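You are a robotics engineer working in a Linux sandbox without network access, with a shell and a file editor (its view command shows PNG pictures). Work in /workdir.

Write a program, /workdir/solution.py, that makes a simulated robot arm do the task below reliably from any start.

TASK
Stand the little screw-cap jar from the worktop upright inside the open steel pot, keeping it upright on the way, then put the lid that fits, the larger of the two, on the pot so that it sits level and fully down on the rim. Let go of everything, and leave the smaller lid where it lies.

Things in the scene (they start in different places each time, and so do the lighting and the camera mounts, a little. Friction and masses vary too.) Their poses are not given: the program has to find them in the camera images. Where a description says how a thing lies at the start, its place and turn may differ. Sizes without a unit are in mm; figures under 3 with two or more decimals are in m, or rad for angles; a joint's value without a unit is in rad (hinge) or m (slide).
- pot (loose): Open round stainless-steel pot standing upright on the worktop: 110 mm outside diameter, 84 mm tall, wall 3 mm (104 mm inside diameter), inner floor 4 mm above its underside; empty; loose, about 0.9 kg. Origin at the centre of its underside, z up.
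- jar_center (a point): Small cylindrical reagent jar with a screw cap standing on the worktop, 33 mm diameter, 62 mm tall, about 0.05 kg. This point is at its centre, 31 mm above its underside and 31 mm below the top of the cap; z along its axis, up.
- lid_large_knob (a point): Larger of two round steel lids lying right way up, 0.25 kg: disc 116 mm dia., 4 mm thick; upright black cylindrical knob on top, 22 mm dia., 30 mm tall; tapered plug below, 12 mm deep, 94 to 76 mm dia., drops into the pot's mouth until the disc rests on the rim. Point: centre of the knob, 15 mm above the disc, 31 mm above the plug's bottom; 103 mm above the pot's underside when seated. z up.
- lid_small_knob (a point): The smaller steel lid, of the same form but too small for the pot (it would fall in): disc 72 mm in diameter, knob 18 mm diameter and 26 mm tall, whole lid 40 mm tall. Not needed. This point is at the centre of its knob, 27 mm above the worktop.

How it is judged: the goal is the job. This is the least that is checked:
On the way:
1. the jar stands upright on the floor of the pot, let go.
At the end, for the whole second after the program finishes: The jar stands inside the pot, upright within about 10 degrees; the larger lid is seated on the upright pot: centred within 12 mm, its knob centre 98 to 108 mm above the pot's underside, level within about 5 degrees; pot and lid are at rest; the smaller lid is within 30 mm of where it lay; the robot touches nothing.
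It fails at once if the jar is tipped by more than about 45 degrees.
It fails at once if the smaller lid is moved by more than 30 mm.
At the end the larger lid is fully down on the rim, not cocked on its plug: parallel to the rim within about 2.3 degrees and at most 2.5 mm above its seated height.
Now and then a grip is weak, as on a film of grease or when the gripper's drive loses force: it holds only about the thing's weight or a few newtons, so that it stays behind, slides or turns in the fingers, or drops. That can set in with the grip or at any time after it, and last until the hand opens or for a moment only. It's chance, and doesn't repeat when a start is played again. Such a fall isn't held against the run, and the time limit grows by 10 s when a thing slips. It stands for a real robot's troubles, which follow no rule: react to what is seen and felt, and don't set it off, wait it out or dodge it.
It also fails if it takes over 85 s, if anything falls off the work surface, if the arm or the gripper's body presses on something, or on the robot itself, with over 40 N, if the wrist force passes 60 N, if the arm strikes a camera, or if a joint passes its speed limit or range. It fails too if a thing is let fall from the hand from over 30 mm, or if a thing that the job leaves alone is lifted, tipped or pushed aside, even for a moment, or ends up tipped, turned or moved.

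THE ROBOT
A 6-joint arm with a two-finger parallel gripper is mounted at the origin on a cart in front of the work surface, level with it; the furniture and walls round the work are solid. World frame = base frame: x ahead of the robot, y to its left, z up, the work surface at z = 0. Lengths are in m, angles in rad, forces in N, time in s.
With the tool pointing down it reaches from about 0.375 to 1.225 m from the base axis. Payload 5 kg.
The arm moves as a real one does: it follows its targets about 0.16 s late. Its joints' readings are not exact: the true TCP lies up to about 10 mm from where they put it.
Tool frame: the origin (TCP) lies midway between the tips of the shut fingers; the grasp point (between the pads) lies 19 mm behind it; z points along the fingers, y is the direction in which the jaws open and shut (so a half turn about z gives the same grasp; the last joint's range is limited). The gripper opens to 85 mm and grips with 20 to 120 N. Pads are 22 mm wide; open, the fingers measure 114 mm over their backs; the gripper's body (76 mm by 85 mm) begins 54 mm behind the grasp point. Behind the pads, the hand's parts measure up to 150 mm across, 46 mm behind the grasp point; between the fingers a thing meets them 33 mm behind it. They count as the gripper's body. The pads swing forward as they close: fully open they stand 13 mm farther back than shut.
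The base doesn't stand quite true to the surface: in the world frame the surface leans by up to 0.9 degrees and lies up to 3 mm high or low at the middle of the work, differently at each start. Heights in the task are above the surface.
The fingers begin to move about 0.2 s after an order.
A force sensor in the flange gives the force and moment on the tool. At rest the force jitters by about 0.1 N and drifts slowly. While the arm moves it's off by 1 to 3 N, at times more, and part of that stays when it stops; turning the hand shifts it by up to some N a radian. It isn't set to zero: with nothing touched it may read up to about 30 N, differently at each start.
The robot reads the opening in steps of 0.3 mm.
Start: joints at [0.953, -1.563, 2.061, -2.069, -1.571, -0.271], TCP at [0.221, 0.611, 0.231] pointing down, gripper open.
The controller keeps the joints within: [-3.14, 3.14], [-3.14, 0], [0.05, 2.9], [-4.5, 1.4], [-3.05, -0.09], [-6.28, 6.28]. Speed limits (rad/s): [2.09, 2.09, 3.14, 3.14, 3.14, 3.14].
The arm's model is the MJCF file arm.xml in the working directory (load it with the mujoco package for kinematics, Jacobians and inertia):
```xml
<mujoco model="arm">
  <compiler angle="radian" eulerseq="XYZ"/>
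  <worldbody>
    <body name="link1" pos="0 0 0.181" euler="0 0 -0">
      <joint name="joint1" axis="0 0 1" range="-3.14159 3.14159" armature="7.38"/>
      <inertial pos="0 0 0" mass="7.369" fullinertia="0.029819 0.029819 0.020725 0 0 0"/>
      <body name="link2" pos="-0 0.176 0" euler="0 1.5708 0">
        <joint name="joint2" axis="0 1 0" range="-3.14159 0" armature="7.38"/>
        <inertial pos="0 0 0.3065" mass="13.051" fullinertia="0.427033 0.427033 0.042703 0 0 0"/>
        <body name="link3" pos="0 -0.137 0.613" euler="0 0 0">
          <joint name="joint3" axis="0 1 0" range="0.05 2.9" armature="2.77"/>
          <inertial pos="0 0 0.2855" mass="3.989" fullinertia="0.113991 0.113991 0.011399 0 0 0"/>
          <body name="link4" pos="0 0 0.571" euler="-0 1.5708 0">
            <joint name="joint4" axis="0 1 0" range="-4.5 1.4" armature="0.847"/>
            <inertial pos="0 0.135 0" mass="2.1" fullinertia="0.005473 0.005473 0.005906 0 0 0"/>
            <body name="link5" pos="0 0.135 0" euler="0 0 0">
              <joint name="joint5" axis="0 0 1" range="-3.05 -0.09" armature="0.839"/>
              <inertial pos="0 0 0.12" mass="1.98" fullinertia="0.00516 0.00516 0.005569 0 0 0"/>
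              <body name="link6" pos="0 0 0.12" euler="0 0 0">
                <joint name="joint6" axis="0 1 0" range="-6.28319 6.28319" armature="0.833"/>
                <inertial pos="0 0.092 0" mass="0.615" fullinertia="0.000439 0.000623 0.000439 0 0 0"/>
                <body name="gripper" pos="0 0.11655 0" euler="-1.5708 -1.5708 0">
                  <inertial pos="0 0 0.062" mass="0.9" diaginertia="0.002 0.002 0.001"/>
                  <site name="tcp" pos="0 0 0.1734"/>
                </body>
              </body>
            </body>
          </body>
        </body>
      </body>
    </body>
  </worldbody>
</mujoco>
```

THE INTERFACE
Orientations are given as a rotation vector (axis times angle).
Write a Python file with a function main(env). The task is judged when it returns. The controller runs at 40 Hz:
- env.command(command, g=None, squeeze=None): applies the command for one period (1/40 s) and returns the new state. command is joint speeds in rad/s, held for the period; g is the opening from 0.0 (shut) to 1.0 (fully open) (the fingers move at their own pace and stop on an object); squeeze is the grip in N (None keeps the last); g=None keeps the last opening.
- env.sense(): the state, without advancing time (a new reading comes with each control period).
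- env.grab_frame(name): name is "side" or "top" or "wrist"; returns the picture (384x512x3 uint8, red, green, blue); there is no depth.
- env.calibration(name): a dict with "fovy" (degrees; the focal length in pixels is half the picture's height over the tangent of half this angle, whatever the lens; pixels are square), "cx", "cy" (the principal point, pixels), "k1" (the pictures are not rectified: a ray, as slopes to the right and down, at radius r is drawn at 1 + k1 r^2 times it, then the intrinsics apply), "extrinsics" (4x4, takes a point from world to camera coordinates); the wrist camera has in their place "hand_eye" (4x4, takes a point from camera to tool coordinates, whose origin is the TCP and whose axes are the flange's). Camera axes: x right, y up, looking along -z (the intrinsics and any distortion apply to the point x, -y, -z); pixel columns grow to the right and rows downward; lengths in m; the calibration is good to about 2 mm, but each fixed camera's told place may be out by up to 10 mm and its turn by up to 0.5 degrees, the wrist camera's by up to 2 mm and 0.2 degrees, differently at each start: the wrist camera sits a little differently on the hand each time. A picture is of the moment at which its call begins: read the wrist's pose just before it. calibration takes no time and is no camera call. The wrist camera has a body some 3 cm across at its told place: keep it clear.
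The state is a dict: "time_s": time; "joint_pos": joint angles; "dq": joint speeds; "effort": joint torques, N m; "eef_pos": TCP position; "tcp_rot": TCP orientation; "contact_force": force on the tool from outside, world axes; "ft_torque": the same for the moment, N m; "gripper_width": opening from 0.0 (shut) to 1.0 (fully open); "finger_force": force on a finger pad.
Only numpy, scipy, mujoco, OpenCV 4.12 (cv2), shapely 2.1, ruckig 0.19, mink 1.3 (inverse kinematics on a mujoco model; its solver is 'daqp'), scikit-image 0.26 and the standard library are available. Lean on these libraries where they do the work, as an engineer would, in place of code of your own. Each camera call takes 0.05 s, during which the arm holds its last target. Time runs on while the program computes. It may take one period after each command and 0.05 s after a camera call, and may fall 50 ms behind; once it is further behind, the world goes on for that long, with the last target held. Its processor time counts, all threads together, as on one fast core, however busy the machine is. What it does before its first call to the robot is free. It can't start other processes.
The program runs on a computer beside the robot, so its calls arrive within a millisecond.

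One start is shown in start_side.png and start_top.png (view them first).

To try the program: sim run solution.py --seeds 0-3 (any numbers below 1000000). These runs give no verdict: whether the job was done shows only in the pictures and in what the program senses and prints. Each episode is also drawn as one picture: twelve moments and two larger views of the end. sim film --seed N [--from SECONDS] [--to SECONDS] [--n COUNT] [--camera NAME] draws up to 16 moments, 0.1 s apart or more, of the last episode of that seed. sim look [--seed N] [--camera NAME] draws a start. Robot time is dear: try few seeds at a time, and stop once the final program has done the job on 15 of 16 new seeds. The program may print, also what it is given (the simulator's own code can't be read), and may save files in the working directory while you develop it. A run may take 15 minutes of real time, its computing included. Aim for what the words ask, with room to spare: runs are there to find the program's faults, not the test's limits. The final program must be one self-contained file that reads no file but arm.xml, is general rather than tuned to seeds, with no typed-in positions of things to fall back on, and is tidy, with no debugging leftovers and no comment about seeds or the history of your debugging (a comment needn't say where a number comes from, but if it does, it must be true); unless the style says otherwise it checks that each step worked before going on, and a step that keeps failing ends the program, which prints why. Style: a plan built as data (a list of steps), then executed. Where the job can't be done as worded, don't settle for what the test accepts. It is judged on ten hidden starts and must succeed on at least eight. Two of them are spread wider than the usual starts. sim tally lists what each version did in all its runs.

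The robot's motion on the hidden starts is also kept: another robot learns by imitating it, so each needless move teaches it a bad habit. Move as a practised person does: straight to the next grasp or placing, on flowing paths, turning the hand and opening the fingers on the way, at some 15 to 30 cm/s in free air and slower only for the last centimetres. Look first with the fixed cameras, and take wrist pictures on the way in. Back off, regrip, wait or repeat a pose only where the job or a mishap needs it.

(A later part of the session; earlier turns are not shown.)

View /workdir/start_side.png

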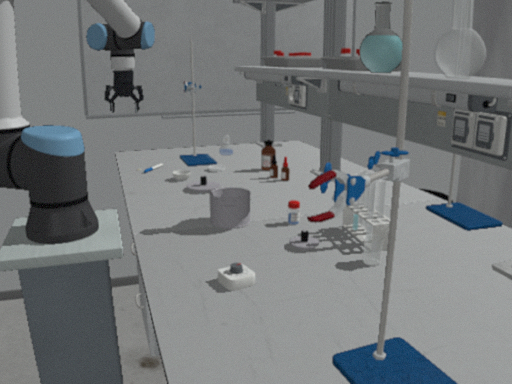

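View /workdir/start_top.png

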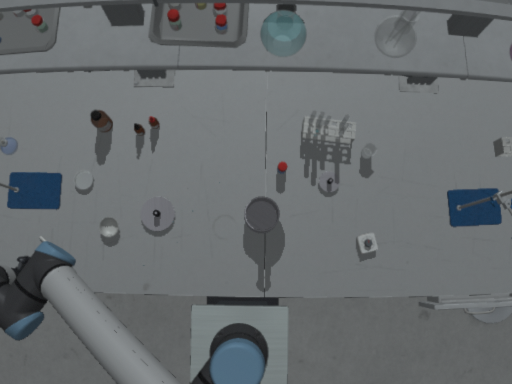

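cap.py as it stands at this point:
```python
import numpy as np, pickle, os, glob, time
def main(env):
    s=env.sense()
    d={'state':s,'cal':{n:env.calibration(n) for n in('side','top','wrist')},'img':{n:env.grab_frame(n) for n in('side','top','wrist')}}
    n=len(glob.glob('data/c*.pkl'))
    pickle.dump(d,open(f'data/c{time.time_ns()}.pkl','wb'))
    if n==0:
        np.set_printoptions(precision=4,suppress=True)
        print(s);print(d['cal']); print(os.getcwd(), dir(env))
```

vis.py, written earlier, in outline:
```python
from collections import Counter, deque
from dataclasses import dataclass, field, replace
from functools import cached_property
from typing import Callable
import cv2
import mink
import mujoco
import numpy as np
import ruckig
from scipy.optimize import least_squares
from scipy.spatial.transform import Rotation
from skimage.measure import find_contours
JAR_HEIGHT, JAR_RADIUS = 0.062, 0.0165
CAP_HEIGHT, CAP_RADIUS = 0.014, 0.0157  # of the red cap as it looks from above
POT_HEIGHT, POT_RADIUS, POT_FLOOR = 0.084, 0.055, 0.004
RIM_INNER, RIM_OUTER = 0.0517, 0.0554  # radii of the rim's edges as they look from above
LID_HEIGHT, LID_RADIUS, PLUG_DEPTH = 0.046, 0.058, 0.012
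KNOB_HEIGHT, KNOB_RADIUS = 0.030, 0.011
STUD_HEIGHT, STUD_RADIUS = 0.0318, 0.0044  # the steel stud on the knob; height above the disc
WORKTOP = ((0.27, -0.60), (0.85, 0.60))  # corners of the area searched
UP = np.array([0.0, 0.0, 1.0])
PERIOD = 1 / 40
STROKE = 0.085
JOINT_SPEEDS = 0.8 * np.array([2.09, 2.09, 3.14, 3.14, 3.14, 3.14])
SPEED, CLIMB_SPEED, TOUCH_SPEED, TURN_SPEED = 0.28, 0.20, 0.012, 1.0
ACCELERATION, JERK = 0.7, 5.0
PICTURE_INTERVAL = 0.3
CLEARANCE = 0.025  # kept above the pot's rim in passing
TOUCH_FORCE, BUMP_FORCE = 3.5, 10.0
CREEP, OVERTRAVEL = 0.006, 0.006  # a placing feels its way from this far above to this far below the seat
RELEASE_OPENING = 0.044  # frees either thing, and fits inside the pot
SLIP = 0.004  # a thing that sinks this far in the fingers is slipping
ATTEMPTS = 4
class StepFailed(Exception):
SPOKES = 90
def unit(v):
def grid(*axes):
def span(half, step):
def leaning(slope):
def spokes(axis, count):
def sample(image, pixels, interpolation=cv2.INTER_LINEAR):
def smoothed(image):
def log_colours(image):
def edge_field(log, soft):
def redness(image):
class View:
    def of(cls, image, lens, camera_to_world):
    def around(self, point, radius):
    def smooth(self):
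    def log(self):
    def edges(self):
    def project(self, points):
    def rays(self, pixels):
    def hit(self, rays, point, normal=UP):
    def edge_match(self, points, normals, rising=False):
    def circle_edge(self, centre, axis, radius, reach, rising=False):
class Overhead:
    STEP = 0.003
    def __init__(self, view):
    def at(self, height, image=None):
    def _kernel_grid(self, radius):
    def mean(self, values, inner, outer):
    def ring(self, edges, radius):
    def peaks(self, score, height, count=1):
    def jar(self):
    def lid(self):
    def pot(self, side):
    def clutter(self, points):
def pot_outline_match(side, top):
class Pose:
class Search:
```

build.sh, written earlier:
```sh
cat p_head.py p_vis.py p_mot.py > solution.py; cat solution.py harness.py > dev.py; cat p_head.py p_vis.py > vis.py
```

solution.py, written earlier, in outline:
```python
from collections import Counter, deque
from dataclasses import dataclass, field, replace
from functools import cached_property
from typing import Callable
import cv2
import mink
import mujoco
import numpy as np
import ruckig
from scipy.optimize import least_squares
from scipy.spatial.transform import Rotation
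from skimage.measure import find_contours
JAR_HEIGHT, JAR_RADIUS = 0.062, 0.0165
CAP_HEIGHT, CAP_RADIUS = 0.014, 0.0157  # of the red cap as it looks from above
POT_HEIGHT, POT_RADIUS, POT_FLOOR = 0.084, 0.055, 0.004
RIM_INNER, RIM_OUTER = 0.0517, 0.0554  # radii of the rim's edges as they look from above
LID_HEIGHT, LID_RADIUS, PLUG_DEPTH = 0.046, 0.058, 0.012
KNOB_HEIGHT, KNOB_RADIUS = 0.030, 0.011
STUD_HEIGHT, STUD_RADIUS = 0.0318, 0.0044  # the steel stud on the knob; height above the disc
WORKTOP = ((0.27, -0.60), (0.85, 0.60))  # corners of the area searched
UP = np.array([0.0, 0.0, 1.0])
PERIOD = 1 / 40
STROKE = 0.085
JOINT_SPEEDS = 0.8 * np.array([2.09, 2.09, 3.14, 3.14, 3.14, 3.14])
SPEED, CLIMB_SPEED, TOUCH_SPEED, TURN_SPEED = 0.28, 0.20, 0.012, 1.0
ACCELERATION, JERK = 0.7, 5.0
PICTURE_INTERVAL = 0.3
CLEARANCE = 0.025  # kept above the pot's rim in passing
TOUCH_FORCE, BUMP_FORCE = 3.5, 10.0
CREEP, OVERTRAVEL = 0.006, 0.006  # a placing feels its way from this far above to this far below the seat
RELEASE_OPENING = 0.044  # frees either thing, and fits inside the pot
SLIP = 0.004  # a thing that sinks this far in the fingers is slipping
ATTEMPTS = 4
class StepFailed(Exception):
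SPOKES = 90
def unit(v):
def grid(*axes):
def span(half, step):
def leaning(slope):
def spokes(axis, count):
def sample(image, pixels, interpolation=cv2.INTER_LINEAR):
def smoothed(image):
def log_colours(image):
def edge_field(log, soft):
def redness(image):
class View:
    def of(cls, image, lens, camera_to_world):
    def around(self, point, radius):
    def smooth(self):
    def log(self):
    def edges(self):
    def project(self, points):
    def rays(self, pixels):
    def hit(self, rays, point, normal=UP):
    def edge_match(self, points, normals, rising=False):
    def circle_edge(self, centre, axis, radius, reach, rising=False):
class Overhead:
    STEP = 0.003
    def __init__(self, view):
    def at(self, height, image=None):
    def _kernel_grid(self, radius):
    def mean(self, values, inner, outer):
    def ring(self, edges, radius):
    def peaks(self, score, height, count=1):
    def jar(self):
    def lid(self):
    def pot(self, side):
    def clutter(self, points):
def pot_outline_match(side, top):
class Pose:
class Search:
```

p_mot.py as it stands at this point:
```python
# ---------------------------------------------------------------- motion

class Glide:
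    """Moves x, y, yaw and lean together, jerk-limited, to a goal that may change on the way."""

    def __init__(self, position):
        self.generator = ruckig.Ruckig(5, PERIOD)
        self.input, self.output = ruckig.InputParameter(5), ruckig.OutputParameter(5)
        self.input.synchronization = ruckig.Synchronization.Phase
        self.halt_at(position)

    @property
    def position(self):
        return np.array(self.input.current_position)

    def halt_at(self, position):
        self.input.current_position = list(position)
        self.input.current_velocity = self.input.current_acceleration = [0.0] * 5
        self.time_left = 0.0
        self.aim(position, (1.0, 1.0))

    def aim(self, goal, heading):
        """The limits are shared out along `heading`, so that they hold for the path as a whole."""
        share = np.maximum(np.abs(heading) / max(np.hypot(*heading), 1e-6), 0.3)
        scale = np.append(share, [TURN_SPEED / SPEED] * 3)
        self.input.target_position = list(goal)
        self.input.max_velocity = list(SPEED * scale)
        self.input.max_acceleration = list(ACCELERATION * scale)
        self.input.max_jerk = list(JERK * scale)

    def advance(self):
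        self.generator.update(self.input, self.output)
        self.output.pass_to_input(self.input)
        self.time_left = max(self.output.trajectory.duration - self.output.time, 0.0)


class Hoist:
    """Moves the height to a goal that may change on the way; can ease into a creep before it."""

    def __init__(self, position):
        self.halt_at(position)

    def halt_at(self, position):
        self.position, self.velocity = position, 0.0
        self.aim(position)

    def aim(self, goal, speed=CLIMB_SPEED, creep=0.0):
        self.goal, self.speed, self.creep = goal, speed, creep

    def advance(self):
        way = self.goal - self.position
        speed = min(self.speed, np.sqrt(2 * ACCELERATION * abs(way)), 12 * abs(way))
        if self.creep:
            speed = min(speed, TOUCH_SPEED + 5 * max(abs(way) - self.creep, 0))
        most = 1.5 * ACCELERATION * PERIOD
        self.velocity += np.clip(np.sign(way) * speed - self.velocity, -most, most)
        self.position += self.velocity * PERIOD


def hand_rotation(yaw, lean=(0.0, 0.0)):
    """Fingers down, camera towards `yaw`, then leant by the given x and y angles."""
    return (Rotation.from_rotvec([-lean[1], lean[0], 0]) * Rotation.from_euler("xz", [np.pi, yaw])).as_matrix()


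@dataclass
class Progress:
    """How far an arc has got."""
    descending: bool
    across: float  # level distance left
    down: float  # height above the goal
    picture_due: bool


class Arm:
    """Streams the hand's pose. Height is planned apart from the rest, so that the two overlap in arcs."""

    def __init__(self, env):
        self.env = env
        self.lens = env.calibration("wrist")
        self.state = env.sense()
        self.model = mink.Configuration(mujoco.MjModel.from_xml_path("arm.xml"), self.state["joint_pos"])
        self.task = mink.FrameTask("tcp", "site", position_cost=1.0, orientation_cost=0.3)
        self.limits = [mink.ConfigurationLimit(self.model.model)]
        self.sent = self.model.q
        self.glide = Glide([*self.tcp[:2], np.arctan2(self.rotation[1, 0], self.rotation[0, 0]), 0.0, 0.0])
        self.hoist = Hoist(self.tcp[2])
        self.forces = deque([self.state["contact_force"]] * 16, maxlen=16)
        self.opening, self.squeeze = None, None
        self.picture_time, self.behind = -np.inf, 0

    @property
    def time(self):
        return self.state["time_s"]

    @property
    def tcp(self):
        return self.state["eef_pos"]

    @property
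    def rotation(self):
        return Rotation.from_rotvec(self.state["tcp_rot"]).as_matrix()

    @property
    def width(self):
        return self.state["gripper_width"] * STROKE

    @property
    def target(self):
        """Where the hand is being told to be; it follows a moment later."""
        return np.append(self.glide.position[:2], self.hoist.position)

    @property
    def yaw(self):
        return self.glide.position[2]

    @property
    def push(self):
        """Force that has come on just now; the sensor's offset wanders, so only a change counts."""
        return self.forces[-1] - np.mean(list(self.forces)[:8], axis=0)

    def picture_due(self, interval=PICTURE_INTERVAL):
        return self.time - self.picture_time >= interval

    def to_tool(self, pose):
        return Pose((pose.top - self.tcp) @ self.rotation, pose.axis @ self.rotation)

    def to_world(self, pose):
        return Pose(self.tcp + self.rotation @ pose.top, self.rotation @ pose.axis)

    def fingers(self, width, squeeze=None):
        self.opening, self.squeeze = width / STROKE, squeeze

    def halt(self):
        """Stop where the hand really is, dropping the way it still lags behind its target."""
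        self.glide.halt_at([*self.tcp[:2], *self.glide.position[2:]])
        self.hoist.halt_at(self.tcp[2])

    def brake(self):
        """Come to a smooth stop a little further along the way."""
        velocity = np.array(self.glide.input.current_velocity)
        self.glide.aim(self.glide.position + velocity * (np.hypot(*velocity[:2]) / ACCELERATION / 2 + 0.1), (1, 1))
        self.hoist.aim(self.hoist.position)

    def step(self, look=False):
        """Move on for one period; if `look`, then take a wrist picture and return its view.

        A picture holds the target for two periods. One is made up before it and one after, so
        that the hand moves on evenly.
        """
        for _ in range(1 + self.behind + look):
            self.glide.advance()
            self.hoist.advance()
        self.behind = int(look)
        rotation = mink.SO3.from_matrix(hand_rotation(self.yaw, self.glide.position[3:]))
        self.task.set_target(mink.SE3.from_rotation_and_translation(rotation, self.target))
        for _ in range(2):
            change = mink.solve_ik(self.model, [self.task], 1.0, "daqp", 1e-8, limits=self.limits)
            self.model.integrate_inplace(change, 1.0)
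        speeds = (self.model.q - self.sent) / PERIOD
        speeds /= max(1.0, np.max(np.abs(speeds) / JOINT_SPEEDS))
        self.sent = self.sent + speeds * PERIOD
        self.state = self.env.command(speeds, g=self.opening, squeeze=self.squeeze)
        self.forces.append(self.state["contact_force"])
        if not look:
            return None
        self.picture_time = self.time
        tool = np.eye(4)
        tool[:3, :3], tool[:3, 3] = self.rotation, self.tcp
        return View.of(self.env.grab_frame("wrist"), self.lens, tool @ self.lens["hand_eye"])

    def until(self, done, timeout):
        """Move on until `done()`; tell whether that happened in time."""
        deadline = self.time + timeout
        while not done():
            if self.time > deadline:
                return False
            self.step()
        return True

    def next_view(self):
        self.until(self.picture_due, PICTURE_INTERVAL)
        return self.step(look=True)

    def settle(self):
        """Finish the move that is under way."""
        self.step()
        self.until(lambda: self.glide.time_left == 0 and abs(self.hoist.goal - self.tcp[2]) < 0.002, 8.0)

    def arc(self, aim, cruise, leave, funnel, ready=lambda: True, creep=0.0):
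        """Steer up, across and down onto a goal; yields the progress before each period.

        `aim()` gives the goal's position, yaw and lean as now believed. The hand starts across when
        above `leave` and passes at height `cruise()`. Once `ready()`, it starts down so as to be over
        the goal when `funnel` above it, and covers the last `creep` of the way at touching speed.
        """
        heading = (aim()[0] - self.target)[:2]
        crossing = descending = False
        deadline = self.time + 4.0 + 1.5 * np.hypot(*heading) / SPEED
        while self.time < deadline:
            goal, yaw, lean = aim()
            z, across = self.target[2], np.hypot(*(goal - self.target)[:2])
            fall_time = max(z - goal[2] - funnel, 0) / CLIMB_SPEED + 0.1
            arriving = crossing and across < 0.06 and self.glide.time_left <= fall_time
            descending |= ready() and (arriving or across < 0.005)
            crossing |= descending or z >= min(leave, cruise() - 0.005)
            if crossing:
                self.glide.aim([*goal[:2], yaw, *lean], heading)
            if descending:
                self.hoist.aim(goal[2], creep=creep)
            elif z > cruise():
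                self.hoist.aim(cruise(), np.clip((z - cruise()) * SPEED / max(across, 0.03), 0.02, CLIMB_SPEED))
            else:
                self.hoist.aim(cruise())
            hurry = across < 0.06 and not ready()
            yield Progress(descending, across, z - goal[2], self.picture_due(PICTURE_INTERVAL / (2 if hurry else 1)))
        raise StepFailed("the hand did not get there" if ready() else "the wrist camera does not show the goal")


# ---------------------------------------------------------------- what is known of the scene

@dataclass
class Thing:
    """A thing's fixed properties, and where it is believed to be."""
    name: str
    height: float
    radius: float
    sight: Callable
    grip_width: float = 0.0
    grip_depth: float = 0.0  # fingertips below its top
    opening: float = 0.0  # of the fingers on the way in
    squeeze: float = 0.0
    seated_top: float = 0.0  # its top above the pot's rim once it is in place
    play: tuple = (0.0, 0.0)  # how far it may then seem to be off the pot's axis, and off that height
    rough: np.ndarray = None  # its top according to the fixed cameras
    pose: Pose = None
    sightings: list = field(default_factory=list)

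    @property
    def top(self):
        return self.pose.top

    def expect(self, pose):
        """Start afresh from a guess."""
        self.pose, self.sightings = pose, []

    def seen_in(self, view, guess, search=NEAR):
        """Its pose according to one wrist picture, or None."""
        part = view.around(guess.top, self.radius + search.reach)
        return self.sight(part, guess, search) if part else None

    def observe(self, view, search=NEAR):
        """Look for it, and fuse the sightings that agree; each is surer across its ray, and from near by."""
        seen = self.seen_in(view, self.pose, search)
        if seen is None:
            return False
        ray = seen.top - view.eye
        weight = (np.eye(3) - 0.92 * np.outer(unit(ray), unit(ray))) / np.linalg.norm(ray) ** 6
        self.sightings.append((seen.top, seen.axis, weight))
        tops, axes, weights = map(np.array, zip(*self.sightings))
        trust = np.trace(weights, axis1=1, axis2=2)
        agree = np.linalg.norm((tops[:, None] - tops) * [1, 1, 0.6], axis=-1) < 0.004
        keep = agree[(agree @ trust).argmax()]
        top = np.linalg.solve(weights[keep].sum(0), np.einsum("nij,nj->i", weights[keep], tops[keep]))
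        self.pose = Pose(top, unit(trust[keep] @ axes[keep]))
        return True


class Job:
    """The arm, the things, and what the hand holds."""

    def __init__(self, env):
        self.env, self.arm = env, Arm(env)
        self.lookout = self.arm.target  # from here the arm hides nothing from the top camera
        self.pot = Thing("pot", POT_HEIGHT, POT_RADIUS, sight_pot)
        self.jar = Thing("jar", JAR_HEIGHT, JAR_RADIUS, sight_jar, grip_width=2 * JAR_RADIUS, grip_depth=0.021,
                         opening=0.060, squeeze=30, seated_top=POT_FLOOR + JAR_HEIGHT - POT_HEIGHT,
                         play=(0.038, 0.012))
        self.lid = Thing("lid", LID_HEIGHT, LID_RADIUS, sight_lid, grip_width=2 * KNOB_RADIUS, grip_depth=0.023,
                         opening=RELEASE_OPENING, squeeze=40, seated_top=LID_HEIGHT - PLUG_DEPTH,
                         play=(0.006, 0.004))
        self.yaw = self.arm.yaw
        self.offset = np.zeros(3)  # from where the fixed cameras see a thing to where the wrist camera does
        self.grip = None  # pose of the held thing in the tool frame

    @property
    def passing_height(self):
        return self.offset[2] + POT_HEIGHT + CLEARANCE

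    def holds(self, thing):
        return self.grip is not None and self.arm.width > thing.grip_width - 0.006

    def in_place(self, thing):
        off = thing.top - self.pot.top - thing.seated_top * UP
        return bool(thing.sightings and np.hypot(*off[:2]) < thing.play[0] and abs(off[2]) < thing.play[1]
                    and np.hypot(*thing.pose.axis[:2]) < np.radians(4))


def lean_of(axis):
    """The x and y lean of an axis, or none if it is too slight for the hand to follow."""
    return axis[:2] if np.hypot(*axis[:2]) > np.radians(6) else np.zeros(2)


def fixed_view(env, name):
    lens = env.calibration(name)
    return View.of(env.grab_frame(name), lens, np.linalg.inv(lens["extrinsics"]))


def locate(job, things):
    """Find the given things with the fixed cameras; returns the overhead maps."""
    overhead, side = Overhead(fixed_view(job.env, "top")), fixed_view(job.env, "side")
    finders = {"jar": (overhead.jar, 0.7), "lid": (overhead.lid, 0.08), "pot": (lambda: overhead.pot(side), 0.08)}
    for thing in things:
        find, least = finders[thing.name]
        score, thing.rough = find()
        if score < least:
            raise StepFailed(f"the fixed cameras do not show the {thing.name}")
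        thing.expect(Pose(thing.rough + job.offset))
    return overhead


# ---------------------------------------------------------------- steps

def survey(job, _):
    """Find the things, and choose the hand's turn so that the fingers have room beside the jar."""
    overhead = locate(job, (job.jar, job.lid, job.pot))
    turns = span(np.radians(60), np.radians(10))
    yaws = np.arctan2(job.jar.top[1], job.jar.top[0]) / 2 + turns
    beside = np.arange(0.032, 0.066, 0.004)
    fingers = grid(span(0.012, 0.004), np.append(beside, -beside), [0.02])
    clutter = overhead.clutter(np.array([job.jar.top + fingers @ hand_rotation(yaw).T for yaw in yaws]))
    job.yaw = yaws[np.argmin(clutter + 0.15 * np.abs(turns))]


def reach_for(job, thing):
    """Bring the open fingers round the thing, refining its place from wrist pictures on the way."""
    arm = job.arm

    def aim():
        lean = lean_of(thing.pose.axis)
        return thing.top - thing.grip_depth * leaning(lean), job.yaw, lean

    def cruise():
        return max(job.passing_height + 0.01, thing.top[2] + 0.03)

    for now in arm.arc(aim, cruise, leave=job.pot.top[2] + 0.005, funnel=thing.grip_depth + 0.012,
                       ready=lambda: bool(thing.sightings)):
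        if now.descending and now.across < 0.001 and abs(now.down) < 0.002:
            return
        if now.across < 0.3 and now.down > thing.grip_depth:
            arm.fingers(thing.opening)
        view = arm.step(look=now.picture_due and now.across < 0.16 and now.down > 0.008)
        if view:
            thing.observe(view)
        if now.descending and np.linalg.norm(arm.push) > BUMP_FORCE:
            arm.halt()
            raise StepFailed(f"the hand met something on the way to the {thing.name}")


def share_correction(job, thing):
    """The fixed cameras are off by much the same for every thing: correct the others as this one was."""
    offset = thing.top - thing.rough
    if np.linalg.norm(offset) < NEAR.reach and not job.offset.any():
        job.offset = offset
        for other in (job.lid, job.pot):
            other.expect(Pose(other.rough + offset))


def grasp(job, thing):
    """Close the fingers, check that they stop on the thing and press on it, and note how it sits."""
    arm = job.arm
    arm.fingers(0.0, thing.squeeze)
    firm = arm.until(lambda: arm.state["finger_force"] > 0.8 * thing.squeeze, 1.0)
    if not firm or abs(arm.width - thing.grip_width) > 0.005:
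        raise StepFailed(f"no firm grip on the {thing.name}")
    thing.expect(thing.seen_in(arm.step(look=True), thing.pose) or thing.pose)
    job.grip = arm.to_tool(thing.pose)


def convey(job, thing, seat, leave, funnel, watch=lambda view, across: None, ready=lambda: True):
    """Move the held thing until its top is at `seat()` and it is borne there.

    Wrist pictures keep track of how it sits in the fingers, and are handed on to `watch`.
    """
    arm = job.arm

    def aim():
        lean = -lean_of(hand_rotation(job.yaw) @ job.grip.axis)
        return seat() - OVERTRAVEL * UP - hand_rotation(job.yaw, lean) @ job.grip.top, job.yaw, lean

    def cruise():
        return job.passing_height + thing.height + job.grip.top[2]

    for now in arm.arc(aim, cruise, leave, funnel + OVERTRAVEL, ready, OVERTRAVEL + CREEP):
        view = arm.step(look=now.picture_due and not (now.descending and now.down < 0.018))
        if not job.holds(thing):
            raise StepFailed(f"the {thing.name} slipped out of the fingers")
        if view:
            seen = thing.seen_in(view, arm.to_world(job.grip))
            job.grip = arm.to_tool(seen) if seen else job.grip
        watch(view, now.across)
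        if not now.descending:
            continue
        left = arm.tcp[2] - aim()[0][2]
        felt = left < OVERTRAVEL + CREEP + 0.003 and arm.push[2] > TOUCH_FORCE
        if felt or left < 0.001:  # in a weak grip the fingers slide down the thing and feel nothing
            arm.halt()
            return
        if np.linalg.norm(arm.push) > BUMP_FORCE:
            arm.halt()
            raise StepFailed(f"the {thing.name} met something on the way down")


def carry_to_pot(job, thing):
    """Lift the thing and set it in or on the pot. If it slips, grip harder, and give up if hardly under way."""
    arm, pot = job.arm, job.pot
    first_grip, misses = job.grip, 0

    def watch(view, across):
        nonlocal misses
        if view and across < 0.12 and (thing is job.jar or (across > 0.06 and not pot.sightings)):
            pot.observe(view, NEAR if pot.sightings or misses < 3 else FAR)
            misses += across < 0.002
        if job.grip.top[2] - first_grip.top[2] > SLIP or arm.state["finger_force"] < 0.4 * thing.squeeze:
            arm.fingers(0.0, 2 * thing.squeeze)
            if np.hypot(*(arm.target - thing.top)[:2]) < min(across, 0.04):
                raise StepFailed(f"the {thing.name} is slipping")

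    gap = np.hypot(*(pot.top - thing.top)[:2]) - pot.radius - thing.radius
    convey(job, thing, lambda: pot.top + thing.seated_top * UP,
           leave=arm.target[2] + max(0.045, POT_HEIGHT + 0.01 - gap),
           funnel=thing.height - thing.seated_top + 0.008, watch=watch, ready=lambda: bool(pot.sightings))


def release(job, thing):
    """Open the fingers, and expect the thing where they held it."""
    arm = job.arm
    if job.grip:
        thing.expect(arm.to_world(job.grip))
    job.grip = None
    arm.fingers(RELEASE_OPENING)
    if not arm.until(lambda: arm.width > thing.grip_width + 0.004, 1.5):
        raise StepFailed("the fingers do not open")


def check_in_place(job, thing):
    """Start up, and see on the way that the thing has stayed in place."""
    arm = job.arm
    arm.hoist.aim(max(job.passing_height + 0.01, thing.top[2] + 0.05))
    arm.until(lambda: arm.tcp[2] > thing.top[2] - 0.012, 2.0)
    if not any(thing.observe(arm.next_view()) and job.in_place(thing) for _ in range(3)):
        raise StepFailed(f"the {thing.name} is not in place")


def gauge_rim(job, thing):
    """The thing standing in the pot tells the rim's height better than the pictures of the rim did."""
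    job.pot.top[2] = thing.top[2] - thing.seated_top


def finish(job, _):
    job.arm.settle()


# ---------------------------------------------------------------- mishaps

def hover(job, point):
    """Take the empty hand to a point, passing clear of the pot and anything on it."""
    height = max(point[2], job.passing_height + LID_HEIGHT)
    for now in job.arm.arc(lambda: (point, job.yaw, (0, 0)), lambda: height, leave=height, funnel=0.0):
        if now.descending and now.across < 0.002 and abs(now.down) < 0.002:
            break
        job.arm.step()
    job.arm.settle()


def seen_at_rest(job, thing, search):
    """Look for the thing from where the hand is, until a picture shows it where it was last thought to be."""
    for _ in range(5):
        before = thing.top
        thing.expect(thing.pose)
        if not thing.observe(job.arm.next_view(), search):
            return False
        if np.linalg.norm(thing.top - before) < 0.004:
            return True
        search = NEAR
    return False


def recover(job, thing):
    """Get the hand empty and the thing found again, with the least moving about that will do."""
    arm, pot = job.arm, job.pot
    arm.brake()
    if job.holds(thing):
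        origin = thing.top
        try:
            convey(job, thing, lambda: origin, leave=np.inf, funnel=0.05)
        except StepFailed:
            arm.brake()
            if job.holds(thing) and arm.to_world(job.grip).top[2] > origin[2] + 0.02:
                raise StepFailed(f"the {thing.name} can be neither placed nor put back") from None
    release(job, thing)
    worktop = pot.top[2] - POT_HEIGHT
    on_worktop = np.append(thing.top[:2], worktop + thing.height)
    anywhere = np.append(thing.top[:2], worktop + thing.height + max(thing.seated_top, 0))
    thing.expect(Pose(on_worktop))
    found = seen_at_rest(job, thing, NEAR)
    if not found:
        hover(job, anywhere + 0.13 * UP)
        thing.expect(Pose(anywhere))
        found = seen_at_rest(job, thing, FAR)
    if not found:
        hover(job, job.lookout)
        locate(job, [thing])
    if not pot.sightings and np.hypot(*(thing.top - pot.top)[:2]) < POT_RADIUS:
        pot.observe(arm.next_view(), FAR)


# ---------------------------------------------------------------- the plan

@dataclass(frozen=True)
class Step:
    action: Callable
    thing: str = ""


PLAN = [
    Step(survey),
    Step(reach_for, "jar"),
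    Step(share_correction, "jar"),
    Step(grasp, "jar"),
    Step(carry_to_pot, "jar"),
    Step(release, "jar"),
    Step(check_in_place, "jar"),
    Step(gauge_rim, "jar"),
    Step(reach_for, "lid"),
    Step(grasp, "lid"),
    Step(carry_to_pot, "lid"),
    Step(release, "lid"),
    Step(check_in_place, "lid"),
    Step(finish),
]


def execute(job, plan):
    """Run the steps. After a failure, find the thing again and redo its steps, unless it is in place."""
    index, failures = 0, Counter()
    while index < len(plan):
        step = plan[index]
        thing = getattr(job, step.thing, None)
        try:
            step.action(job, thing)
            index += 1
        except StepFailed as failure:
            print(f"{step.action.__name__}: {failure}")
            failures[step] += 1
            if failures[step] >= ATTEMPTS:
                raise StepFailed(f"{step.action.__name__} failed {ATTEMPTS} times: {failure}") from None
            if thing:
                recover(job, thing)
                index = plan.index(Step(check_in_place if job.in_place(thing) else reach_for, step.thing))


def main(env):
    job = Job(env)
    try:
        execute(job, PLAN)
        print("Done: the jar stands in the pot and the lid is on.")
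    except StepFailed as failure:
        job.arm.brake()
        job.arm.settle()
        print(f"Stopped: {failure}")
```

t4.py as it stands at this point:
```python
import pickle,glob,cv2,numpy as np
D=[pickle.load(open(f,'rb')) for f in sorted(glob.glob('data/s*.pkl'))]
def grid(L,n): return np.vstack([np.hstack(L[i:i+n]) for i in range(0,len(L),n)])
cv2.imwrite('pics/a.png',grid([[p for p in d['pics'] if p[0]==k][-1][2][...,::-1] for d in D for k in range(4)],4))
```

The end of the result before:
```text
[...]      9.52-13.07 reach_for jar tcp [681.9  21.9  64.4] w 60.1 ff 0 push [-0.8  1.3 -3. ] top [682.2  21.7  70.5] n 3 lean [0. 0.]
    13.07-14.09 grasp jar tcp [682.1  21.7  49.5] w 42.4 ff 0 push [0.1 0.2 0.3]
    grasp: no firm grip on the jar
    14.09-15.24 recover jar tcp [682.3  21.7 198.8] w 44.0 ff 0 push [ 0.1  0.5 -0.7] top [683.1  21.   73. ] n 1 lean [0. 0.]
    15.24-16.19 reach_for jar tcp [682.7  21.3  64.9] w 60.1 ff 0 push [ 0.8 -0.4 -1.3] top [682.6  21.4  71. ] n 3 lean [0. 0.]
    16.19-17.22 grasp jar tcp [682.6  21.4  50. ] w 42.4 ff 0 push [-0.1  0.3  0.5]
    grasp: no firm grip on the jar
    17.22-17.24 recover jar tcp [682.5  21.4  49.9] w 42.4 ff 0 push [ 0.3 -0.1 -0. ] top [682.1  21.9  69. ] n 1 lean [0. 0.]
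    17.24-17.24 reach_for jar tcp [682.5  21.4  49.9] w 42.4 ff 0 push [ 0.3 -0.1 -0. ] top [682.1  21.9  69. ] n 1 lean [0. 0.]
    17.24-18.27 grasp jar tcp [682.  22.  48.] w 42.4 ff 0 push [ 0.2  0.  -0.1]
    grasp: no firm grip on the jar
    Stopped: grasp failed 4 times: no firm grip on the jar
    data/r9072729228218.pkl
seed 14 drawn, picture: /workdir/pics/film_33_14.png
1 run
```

```bash
cd /workdir; python3 - <<'E'
def sub(s,a,b):
    assert a in s,a
    return s.replace(a,b)
s=open('p_mot.py').read()
a=s.index("    worktop = pot.top[2] - POT_HEIGHT");b=s.index("    if not found:\n        hover(job, job.lookout)")
s=s[:a]+'''    xy = thing.top[:2]
    on_worktop, in_pot = pot.top[2] - POT_HEIGHT + thing.height, pot.top[2] + thing.seated_top
    thing.expect(Pose(np.append(xy, in_pot if np.hypot(*xy - pot.top[:2]) < pot.radius else on_worktop)))
    found = seen_at_rest(job, thing, NEAR)
    if not found:
        thing.expect(Pose(np.append(xy, (on_worktop + in_pot) / 2)))
        hover(job, thing.top + 0.11 * UP)
        found = seen_at_rest(job, thing, FAR)
'''+s[b:]
open('p_mot.py','w').write(s)
E
sh build.sh
cat > injC.py <<'E'

# lid dropped in mid-carry
_st={}
def _inject(s,g,sq):
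    if _cur[0]==('carry_to_pot','lid'):
        t0=_st.setdefault('t',s.last['time_s'])
        if 0.85<s.last['time_s']-t0<1.1: return .33,sq
    return g,sq
E
cat dev.py injC.py > devC.py; sim run devC.py --seeds 13 | cut -c1-190
```

View /workdir/pics/film_32_13.png

```text
seed 13: ran (24.85 s, 0.07 s of it while the program computed)
  peaks (forces smoothed over 0.04 s; joint_speed as a share of its limit): {'wrist_N': 15.78, 'joint_speed': 0.3}
  printed:
     0.00- 0.00 survey  tcp [220.9 611.3 231.3] w 85.1 ff 0 push [ 0. -0. -0.] yaw -8
     0.00- 4.28 reach_for jar tcp [ 583.5 -173.4   62.9] w 60.1 ff 0 push [-0.3 -0.3 -1.4] top [ 583.3 -173.4   67.1] n 3 lean [0. 0.]
     4.28- 4.72 grasp jar tcp [ 583.6 -173.5   46.4] w 31.7 ff 30 push [-1.   1.   5.3] grip [  0.    1.1 -20.4] pot [532.3  45.6  89.1] 0
     4.72- 7.85 carry_to_pot jar tcp [532.2  49.2  51.2] w 31.7 ff 31 push [-2.6  0.2 11.9] grip [  0.2   1.2 -20.7] pot [532.2  48.   90.2] 3
     8.10- 8.38 check_in_place jar tcp [531.9  49.2  64. ] w 44.0 ff 0 push [ 0.1  0.4 -2.7] top [531.8  47.8  71. ] n 1 lean [0. 0.] rel [-0.4 -0.2 -1.2]
     8.38-10.38 reach_for lid tcp [554.1 321.4  44.1] w 44.0 ff 0 push [-0.1 -0.9 -1.7] top [553.5 321.9  52.3] n 4 lean [-0.5 -0.5]
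    10.38-10.78 grasp lid tcp [553.8 322.   29.7] w 20.6 ff 39 push [-1.7 -0.4  6.7] grip [ -0.4   1.2 -23.4] pot [532.2  48.   89. ] 3
    10.78-12.20 carry_to_pot lid tcp [542.3 144.  137. ] w 14.9 ff 0 push [-0.1 -2.2  1.4] grip [ -0.5   1.2 -23.2] pot [532.2  48.   89. ] 3
    carry_to_pot: the lid slipped out of the fingers
    12.20-16.93 recover lid tcp [223.4 607.8 231.4] w 44.0 ff 0 push [ 0.6 -0.1  0.4] top [493.3 189.6  51.1] n 0 lean [0. 0.]
    16.93-19.70 reach_for lid tcp [498.  193.1  45.6] w 44.0 ff 0 push [-0.7 -0.  -2.2] top [497.5 193.3  51.8] n 4 lean [-0.2 -0.2]
    19.70-20.10 grasp lid tcp [497.8 193.3  29.2] w 20.6 ff 39 push [-2.  -0.3  9.2] grip [ -0.1   1.1 -23.4] pot [532.2  48.   89. ] 3
    20.10-22.57 carry_to_pot lid tcp [532.6  49.1 100.6] w 20.6 ff 40 push [-2.6  1.1  9.7] grip [ -0.4   1.2 -22.8] pot [532.2  48.   89. ] 3
    22.82-23.12 check_in_place lid tcp [532.4  49.1 117.2] w 44.0 ff 0 push [-0.5 -0.2 -1.7] top [532.1  47.9 122.7] n 1 lean [0. 0.] rel [-0.1 -0.  -0.3]
    Done: the jar stands in the pot and the lid is on.
    data/r9165863857084.pkl
seed 13 drawn, picture: /workdir/pics/film_34_13.png
1 run
```

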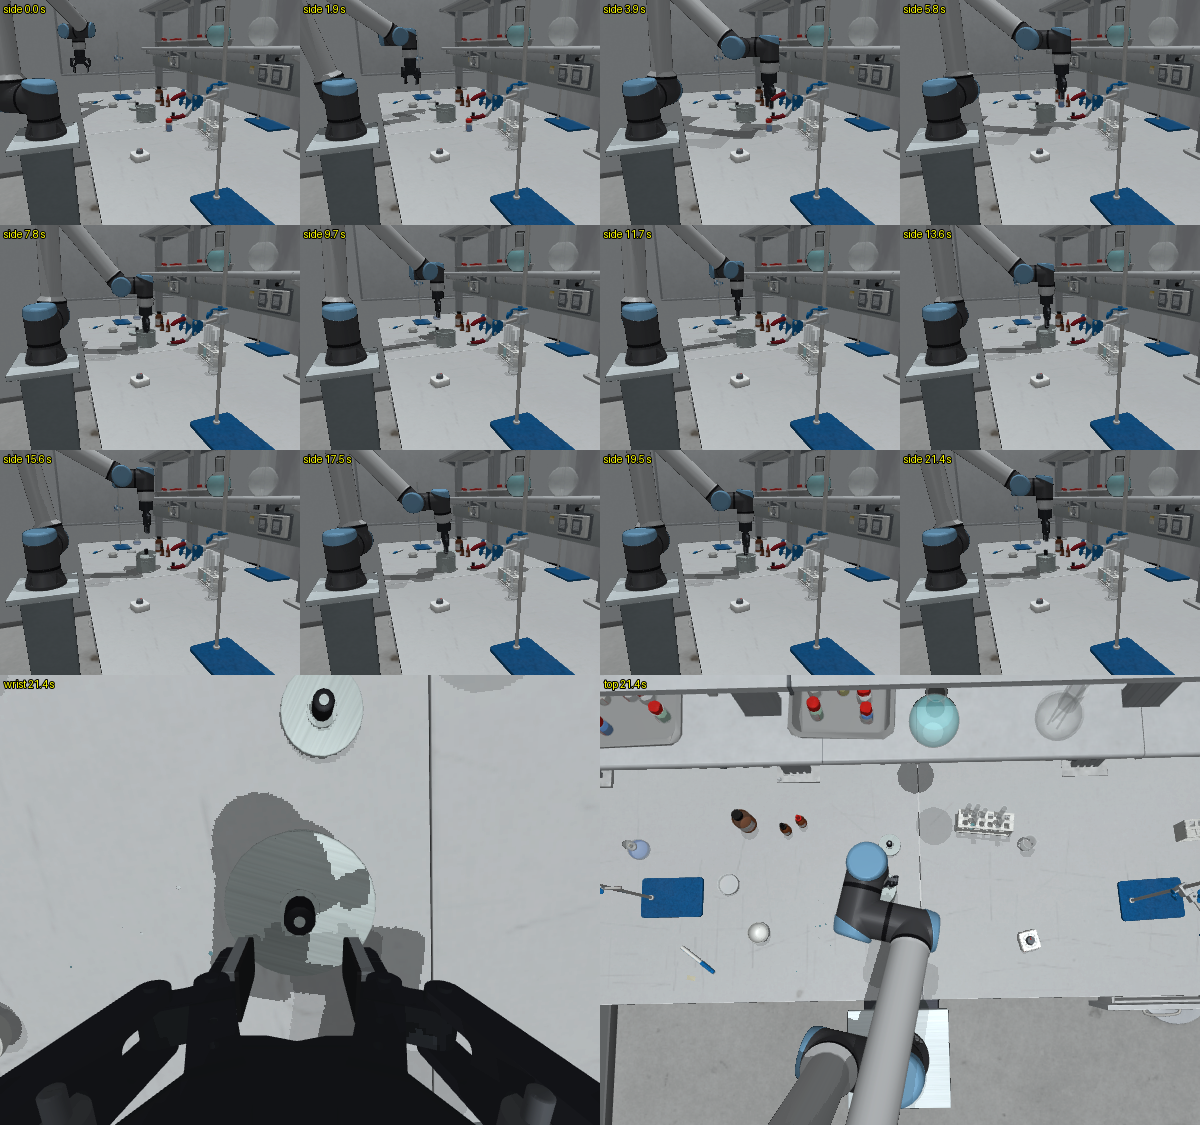

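```bash
cd /workdir; export OMP_NUM_THREADS=1 OPENBLAS_NUM_THREADS=1; python3 - <<'E'
s=open('p_mot.py').read()
a="        hover(job, thing.top + 0.11 * UP)\n"
assert a in s
s=s.replace(a,"        hover(job, thing.top - hand_rotation(job.yaw) @ [0.06, 0, 0.11])  # the camera straight above it\n")
open('p_mot.py','w').write(s)
E
sh build.sh; sed -i "s/data\/c{/data\/d{/; s/if n==0/if False/" cap.py; sim run cap.py --seeds 100-135 | tail -1
cat > t14.py <<'E'
import pickle,glob,time
from vis import *
np.set_printoptions(precision=3,suppress=True,linewidth=200)
T=[]
for k,f in enumerate(sorted(glob.glob('data/d*.pkl'))):
    d=pickle.load(open(f,'rb'))
    t,s=(View.of(d['img'][n],d['cal'][n],np.linalg.inv(d['cal'][n]['extrinsics'])) for n in('top','side'))
    o=Overhead(t);r=(o.jar(),o.lid(),o.pot(s))
    pk=o.peaks; o.peaks=lambda sc,h,count=1:pk(sc,h,count+1)[1:]; r2=(o.jar(),o.lid(),o.pot(s))
    print(k,*[f'{a:.2f}/{c[0]:.2f} {b[:2]}' for (a,b),c in zip(r,r2)])
    im=cv2.convertScaleAbs(t.image,alpha=1.5)
    for (a,b),c,rad in zip(r,((255,255,0),(0,255,0),(0,128,255)),(9,23,23)): cv2.circle(im,tuple(t.project(b).round().astype(int)),rad,c,1)
    im=im[95:285,95:415].copy();cv2.putText(im,str(k),(3,185),0,.5,(255,255,0));T.append(im)
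cv2.imwrite('pics/a.png',np.vstack([np.hstack(T[i:i+6]) for i in range(0,36,6)])[...,::-1])
E
python3 t14.py
```

View /workdir/pics/a.png

```text
36 run
0 0.93/0.64 [ 0.633 -0.285] 0.20/0.06 [0.456 0.132] 0.33/0.04 [ 0.423 -0.096]
1 0.86/0.41 [0.546 0.219] 0.27/0.05 [ 0.516 -0.402] 0.19/0.03 [0.54  0.042]
2 0.91/0.56 [ 0.708 -0.093] 0.30/0.04 [ 0.594 -0.291] 0.14/0.05 [0.564 0.132]
3 0.95/0.68 [ 0.471 -0.357] 0.24/0.05 [ 0.63  -0.102] 0.30/0.05 [0.555 0.021]
4 0.93/0.66 [ 0.702 -0.036] 0.28/0.04 [ 0.582 -0.153] 0.16/0.08 [ 0.462 -0.051]
5 0.93/0.64 [0.603 0.225] 0.27/0.06 [ 0.699 -0.003] 0.22/0.05 [0.444 0.108]
6 0.91/0.63 [ 0.501 -0.309] 0.28/0.05 [0.477 0.231] 0.17/0.03 [0.555 0.078]
7 0.92/0.69 [ 0.654 -0.174] 0.32/0.04 [ 0.39  -0.273] 0.16/0.03 [0.594 0.03 ]
8 0.91/0.63 [ 0.426 -0.168] 0.37/0.05 [0.564 0.252] 0.32/0.03 [ 0.48  -0.042]
9 0.93/0.66 [ 0.591 -0.141] 0.33/0.05 [0.48  0.315] 0.26/0.04 [ 0.522 -0.018]
10 0.93/0.63 [0.615 0.102] 0.31/0.04 [ 0.522 -0.168] 0.25/0.06 [0.489 0.015]
11 0.93/0.70 [ 0.591 -0.321] 0.18/0.03 [ 0.576 -0.039] 0.27/0.04 [ 0.45  -0.114]
12 0.93/0.66 [0.615 0.135] 0.39/0.04 [ 0.531 -0.264] 0.25/0.05 [0.432 0.066]
13 0.89/0.56 [0.438 0.321] 0.17/0.05 [0.663 0.045] 0.21/0.04 [ 0.465 -0.108]
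14 0.92/0.64 [0.51  0.186] 0.27/0.06 [ 0.432 -0.24 ] 0.23/0.05 [0.519 0.063]
15 0.92/0.64 [ 0.591 -0.333] 0.43/0.06 [ 0.615 -0.186] 0.24/0.05 [ 0.465 -0.072]
16 0.87/0.52 [ 0.432 -0.18 ] 0.18/0.05 [0.549 0.057] 0.15/0.04 [ 0.42  -0.063]
17 0.92/0.70 [ 0.54  -0.198] 0.25/0.04 [0.507 0.147] 0.26/0.07 [ 0.576 -0.087]
18 0.93/0.67 [0.54  0.135] 0.32/0.06 [0.579 0.018] 0.31/0.03 [0.414 0.063]
19 0.93/0.55 [ 0.57  -0.324] 0.45/0.05 [0.492 0.261] 0.24/0.07 [0.534 0.084]
20 0.91/0.65 [ 0.63  -0.141] 0.29/0.06 [ 0.462 -0.351] 0.24/0.05 [ 0.498 -0.033]
21 0.87/0.51 [ 0.567 -0.312] 0.32/0.04 [0.705 0.006] 0.31/0.04 [ 0.414 -0.033]
22 0.85/0.49 [ 0.519 -0.135] 0.23/0.05 [ 0.678 -0.108] 0.30/0.03 [ 0.432 -0.084]
23 0.94/0.66 [ 0.678 -0.027] 0.25/0.06 [0.591 0.246] 0.38/0.05 [ 0.573 -0.012]
24 0.93/0.65 [0.54  0.255] 0.23/0.05 [0.72  0.066] 0.20/0.05 [ 0.456 -0.051]
25 0.87/0.43 [ 0.39  -0.324] 0.27/0.05 [0.582 0.171] 0.18/0.05 [0.549 0.018]
26 0.93/0.65 [0.588 0.327] 0.22/0.04 [ 0.504 -0.42 ] 0.38/0.04 [0.429 0.036]
27 0.90/0.65 [0.69  0.003] 0.23/0.05 [ 0.423 -0.294] 0.22/0.06 [ 0.516 -0.096]
28 0.91/0.67 [ 0.702 -0.081] 0.35/0.05 [0.546 0.219] 0.19/0.03 [ 0.411 -0.096]
29 0.93/0.69 [0.678 0.159] 0.17/0.05 [0.381 0.297] 0.38/0.04 [ 0.432 -0.03 ]
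30 0.91/0.65 [ 0.573 -0.162] 0.29/0.05 [0.552 0.387] 0.20/0.06 [0.486 0.048]
31 0.93/0.66 [0.633 0.243] 0.35/0.06 [ 0.51  -0.384] 0.32/0.05 [0.495 0.042]
32 0.95/0.70 [0.657 0.036] 0.31/0.05 [ 0.504 -0.192] 0.27/0.05 [0.429 0.006]
33 0.89/0.51 [0.51 0.27] 0.18/0.04 [ 0.492 -0.282] 0.23/0.07 [ 0.459 -0.048]
34 0.86/0.51 [0.429 0.261] 0.28/0.04 [0.591 0.054] 0.28/0.11 [ 0.468 -0.132]
35 0.87/0.70 [ 0.633 -0.123] 0.41/0.04 [0.528 0.294] 0.30/0.05 [0.453 0.09 ]
```

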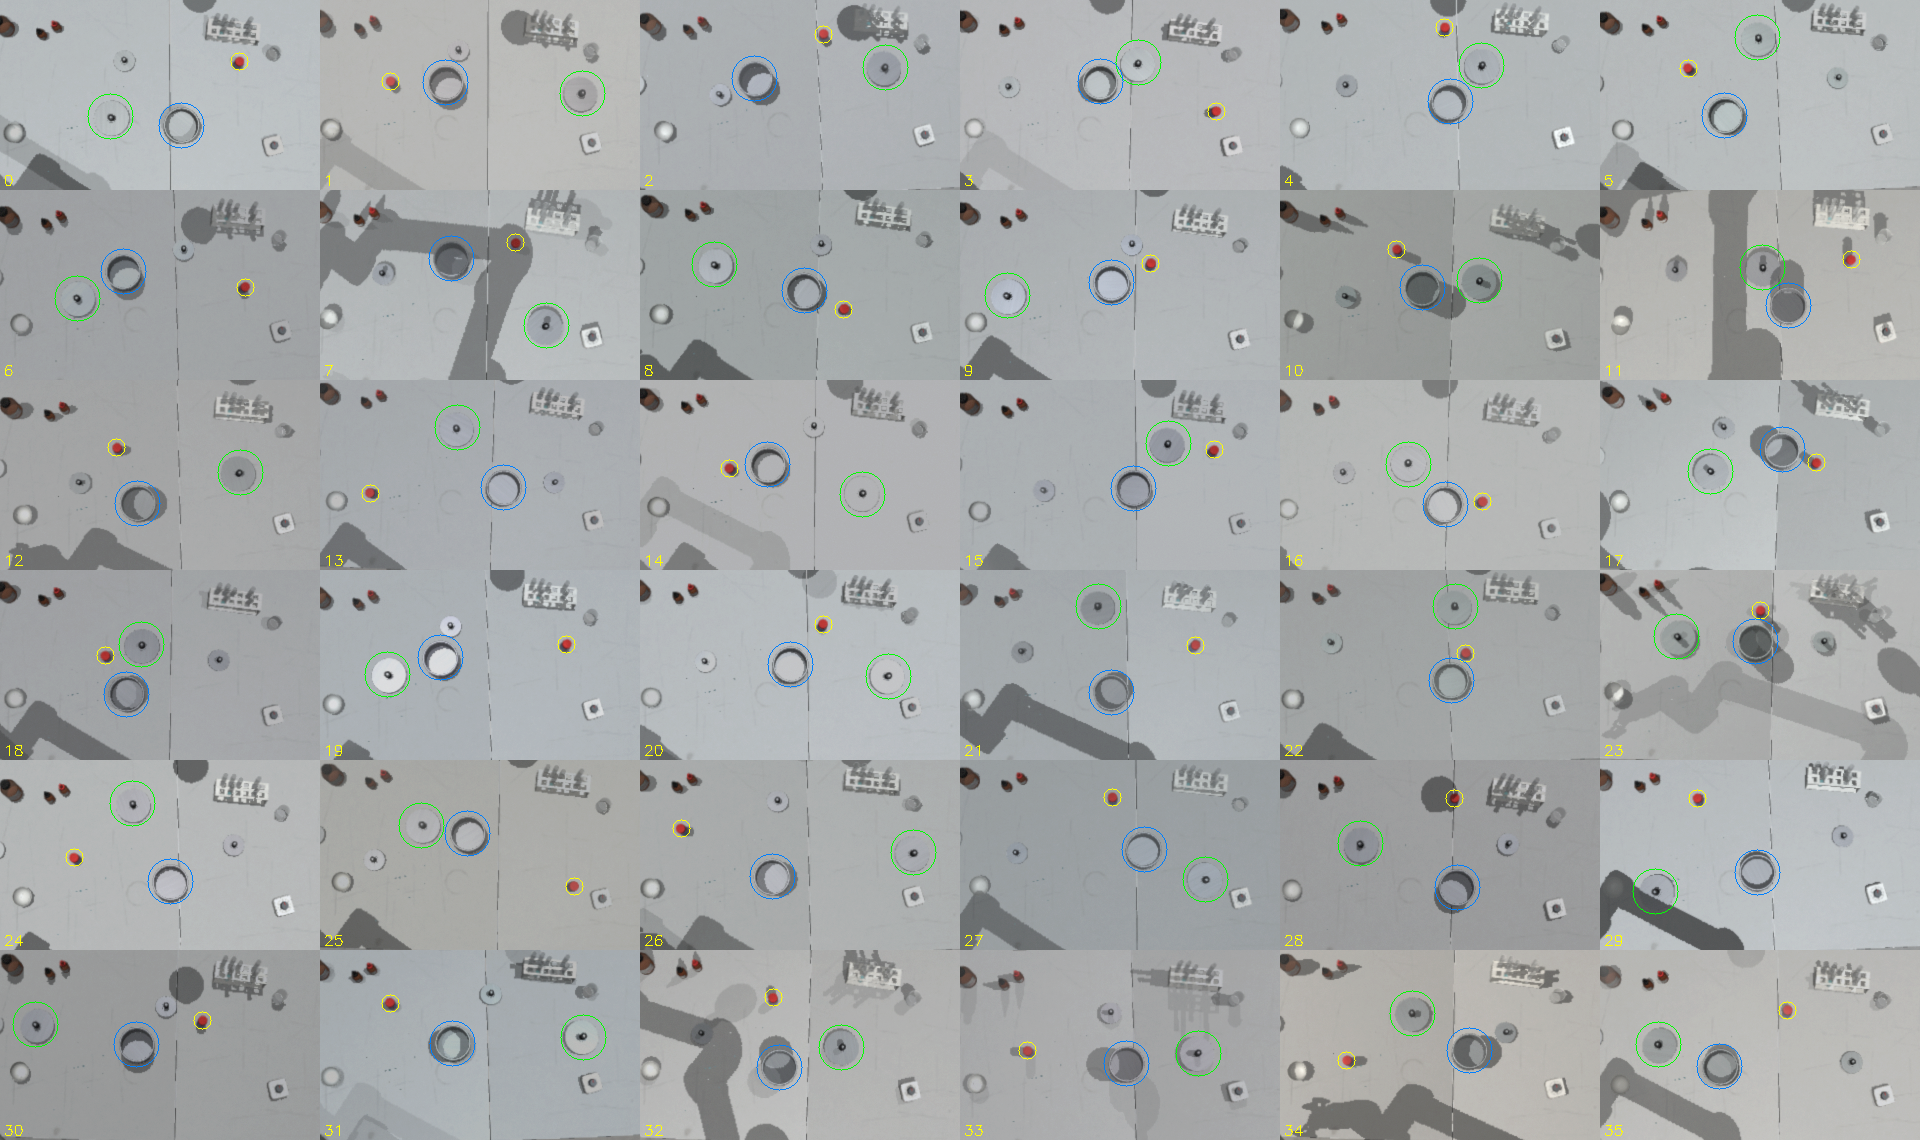

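```bash
cd /workdir; export OMP_NUM_THREADS=1 OPENBLAS_NUM_THREADS=1; python3 - <<'E'
def sub(s,a,b):
    assert a in s,a
    return s.replace(a,b)
s=open('p_mot.py').read()
s=sub(s,'''    clutter = overhead.clutter(np.array([job.jar.top + fingers @ hand_rotation(yaw).T for yaw in yaws]))
    job.yaw = yaws[np.argmin(clutter + 0.15 * np.abs(turns))]
''','''    footprints = np.array([job.jar.top + fingers @ hand_rotation(yaw).T for yaw in yaws])
    pot_gap = np.linalg.norm((footprints - job.pot.top)[..., :2], axis=-1).min(-1) - POT_RADIUS
    cost = overhead.clutter(footprints) + 0.15 * np.abs(turns) + 40 * np.maximum(0.025 - pot_gap, 0)
    job.yaw = yaws[cost.argmin()]
''')
s=sub(s,'''            arriving = crossing and across < 0.06 and self.glide.time_left <= fall_time
            descending |= ready() and (arriving or across < 0.005)
''','''            near = across < (0.06 if crossing else 0.005)
            descending |= ready() and near and self.glide.time_left <= fall_time
''')
s=sub(s,'the fixed cameras do not show the {thing.name}','the fixed cameras show no upright {thing.name}')
s=sub(s,'''        print("Done: the jar stands in the pot and the lid is on.")''','''        off = (job.lid.top - job.pot.top - job.lid.seated_top * UP) * 1000
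        print(f"Done: the jar stands in the pot. The lid looks {np.hypot(*off[:2]):.1f} mm off centre, "
              f"{off[2]:+.1f} mm from its seated height, {np.degrees(np.hypot(*job.lid.pose.axis[:2])):.1f} deg off level.")''')
s=sub(s,'''        print(f"Done: the jar stands in the pot. The lid looks {np.hypot(*off[:2]):.1f} mm off centre, "
              f"{off[2]:+.1f} mm from its seated height, {np.degrees(np.hypot(*job.lid.pose.axis[:2])):.1f} deg off level.")''','''        lean = np.degrees(np.hypot(*job.lid.pose.axis[:2]))
        print(f"Done: the jar stands in the pot. The lid looks {np.hypot(*off[:2]):.1f} mm off centre, "
              f"{off[2]:+.1f} mm from its seated height and {lean:.1f} degrees off level.")''')
open('p_mot.py','w').write(s)
E
sh build.sh; cat > fz.py <<'E'
from solution import *
rng=np.random.default_rng(0);err=0;n=0;worst=0
for k in range(3000):
    g=Glide([.3,.5,1.2,0,0])
    try:
      for leg in range(3):
        goal=np.r_[g.position[:2]+rng.normal(size=2)*rng.choice([.3,.01,1e-4]),g.position[2] if rng.random()<.6 else rng.normal(),np.zeros(2) if rng.random()<.8 else rng.normal(size=2)*.2];h=goal[:2]-g.position[:2]
        for i in range(rng.integers(10,150)):
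            if rng.random()<.1: goal[:2]+=rng.normal(size=2)*rng.choice([1e-3,1e-5,1e-7,5e-3])
            g.aim(goal,h);g.advance();n+=1
    except Exception as e: err+=1;last=str(e)[:300]
print(n,err,err and last)
import pickle,glob
class E:
    def __init__(s,d):s.d=d
    def calibration(s,n):return s.d['cal'][n]
    def sense(s):return s.d['state']
    def grab_frame(s,n):return s.d['img'][n]
for k,f in enumerate(sorted(glob.glob('data/d*.pkl'))):
    j=Job(E(pickle.load(open(f,'rb'))));survey(j,None);d=j.pot.top-j.jar.top
    print(k,round(np.degrees(j.yaw)),round(np.hypot(*d[:2])*1e3),round((np.degrees(np.arctan2(d[1],d[0])-j.yaw)+90)%180-90),end=' | ')
E
python3 fz.py
```

```text
710644 0 0
0 -12 283 -30 | 1 11 177 77 | 2 -14 267 -44 | 3 -39 387 -64 | 4 -1 240 5 | 5 10 197 26 | 6 -16 391 -82 | 7 -57 213 -16 | 8 9 137 58 | 9 -7 141 -54 | 10 25 153 10 | 11 -14 250 -41 | 12 46 196 -26 | 13 18 430 75 | 14 50 123 44 | 15 -15 290 -50 | 16 -51 118 -33 | 17 40 117 32 | 18 -13 145 43 | 19 -15 410 -70 | 20 -56 171 17 | 21 -14 318 -47 | 22 -47 101 17 | 23 -1 106 -7 | 24 13 317 62 | 25 10 377 55 | 26 35 332 27 | 27 0 200 30 | 28 -3 291 6 | 29 7 310 31 | 30 -8 227 -60 | 31 11 244 45 | 32 2 230 6 | 33 44 322 37 | 34 56 395 40 | 35 -5 279 -44 |
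```

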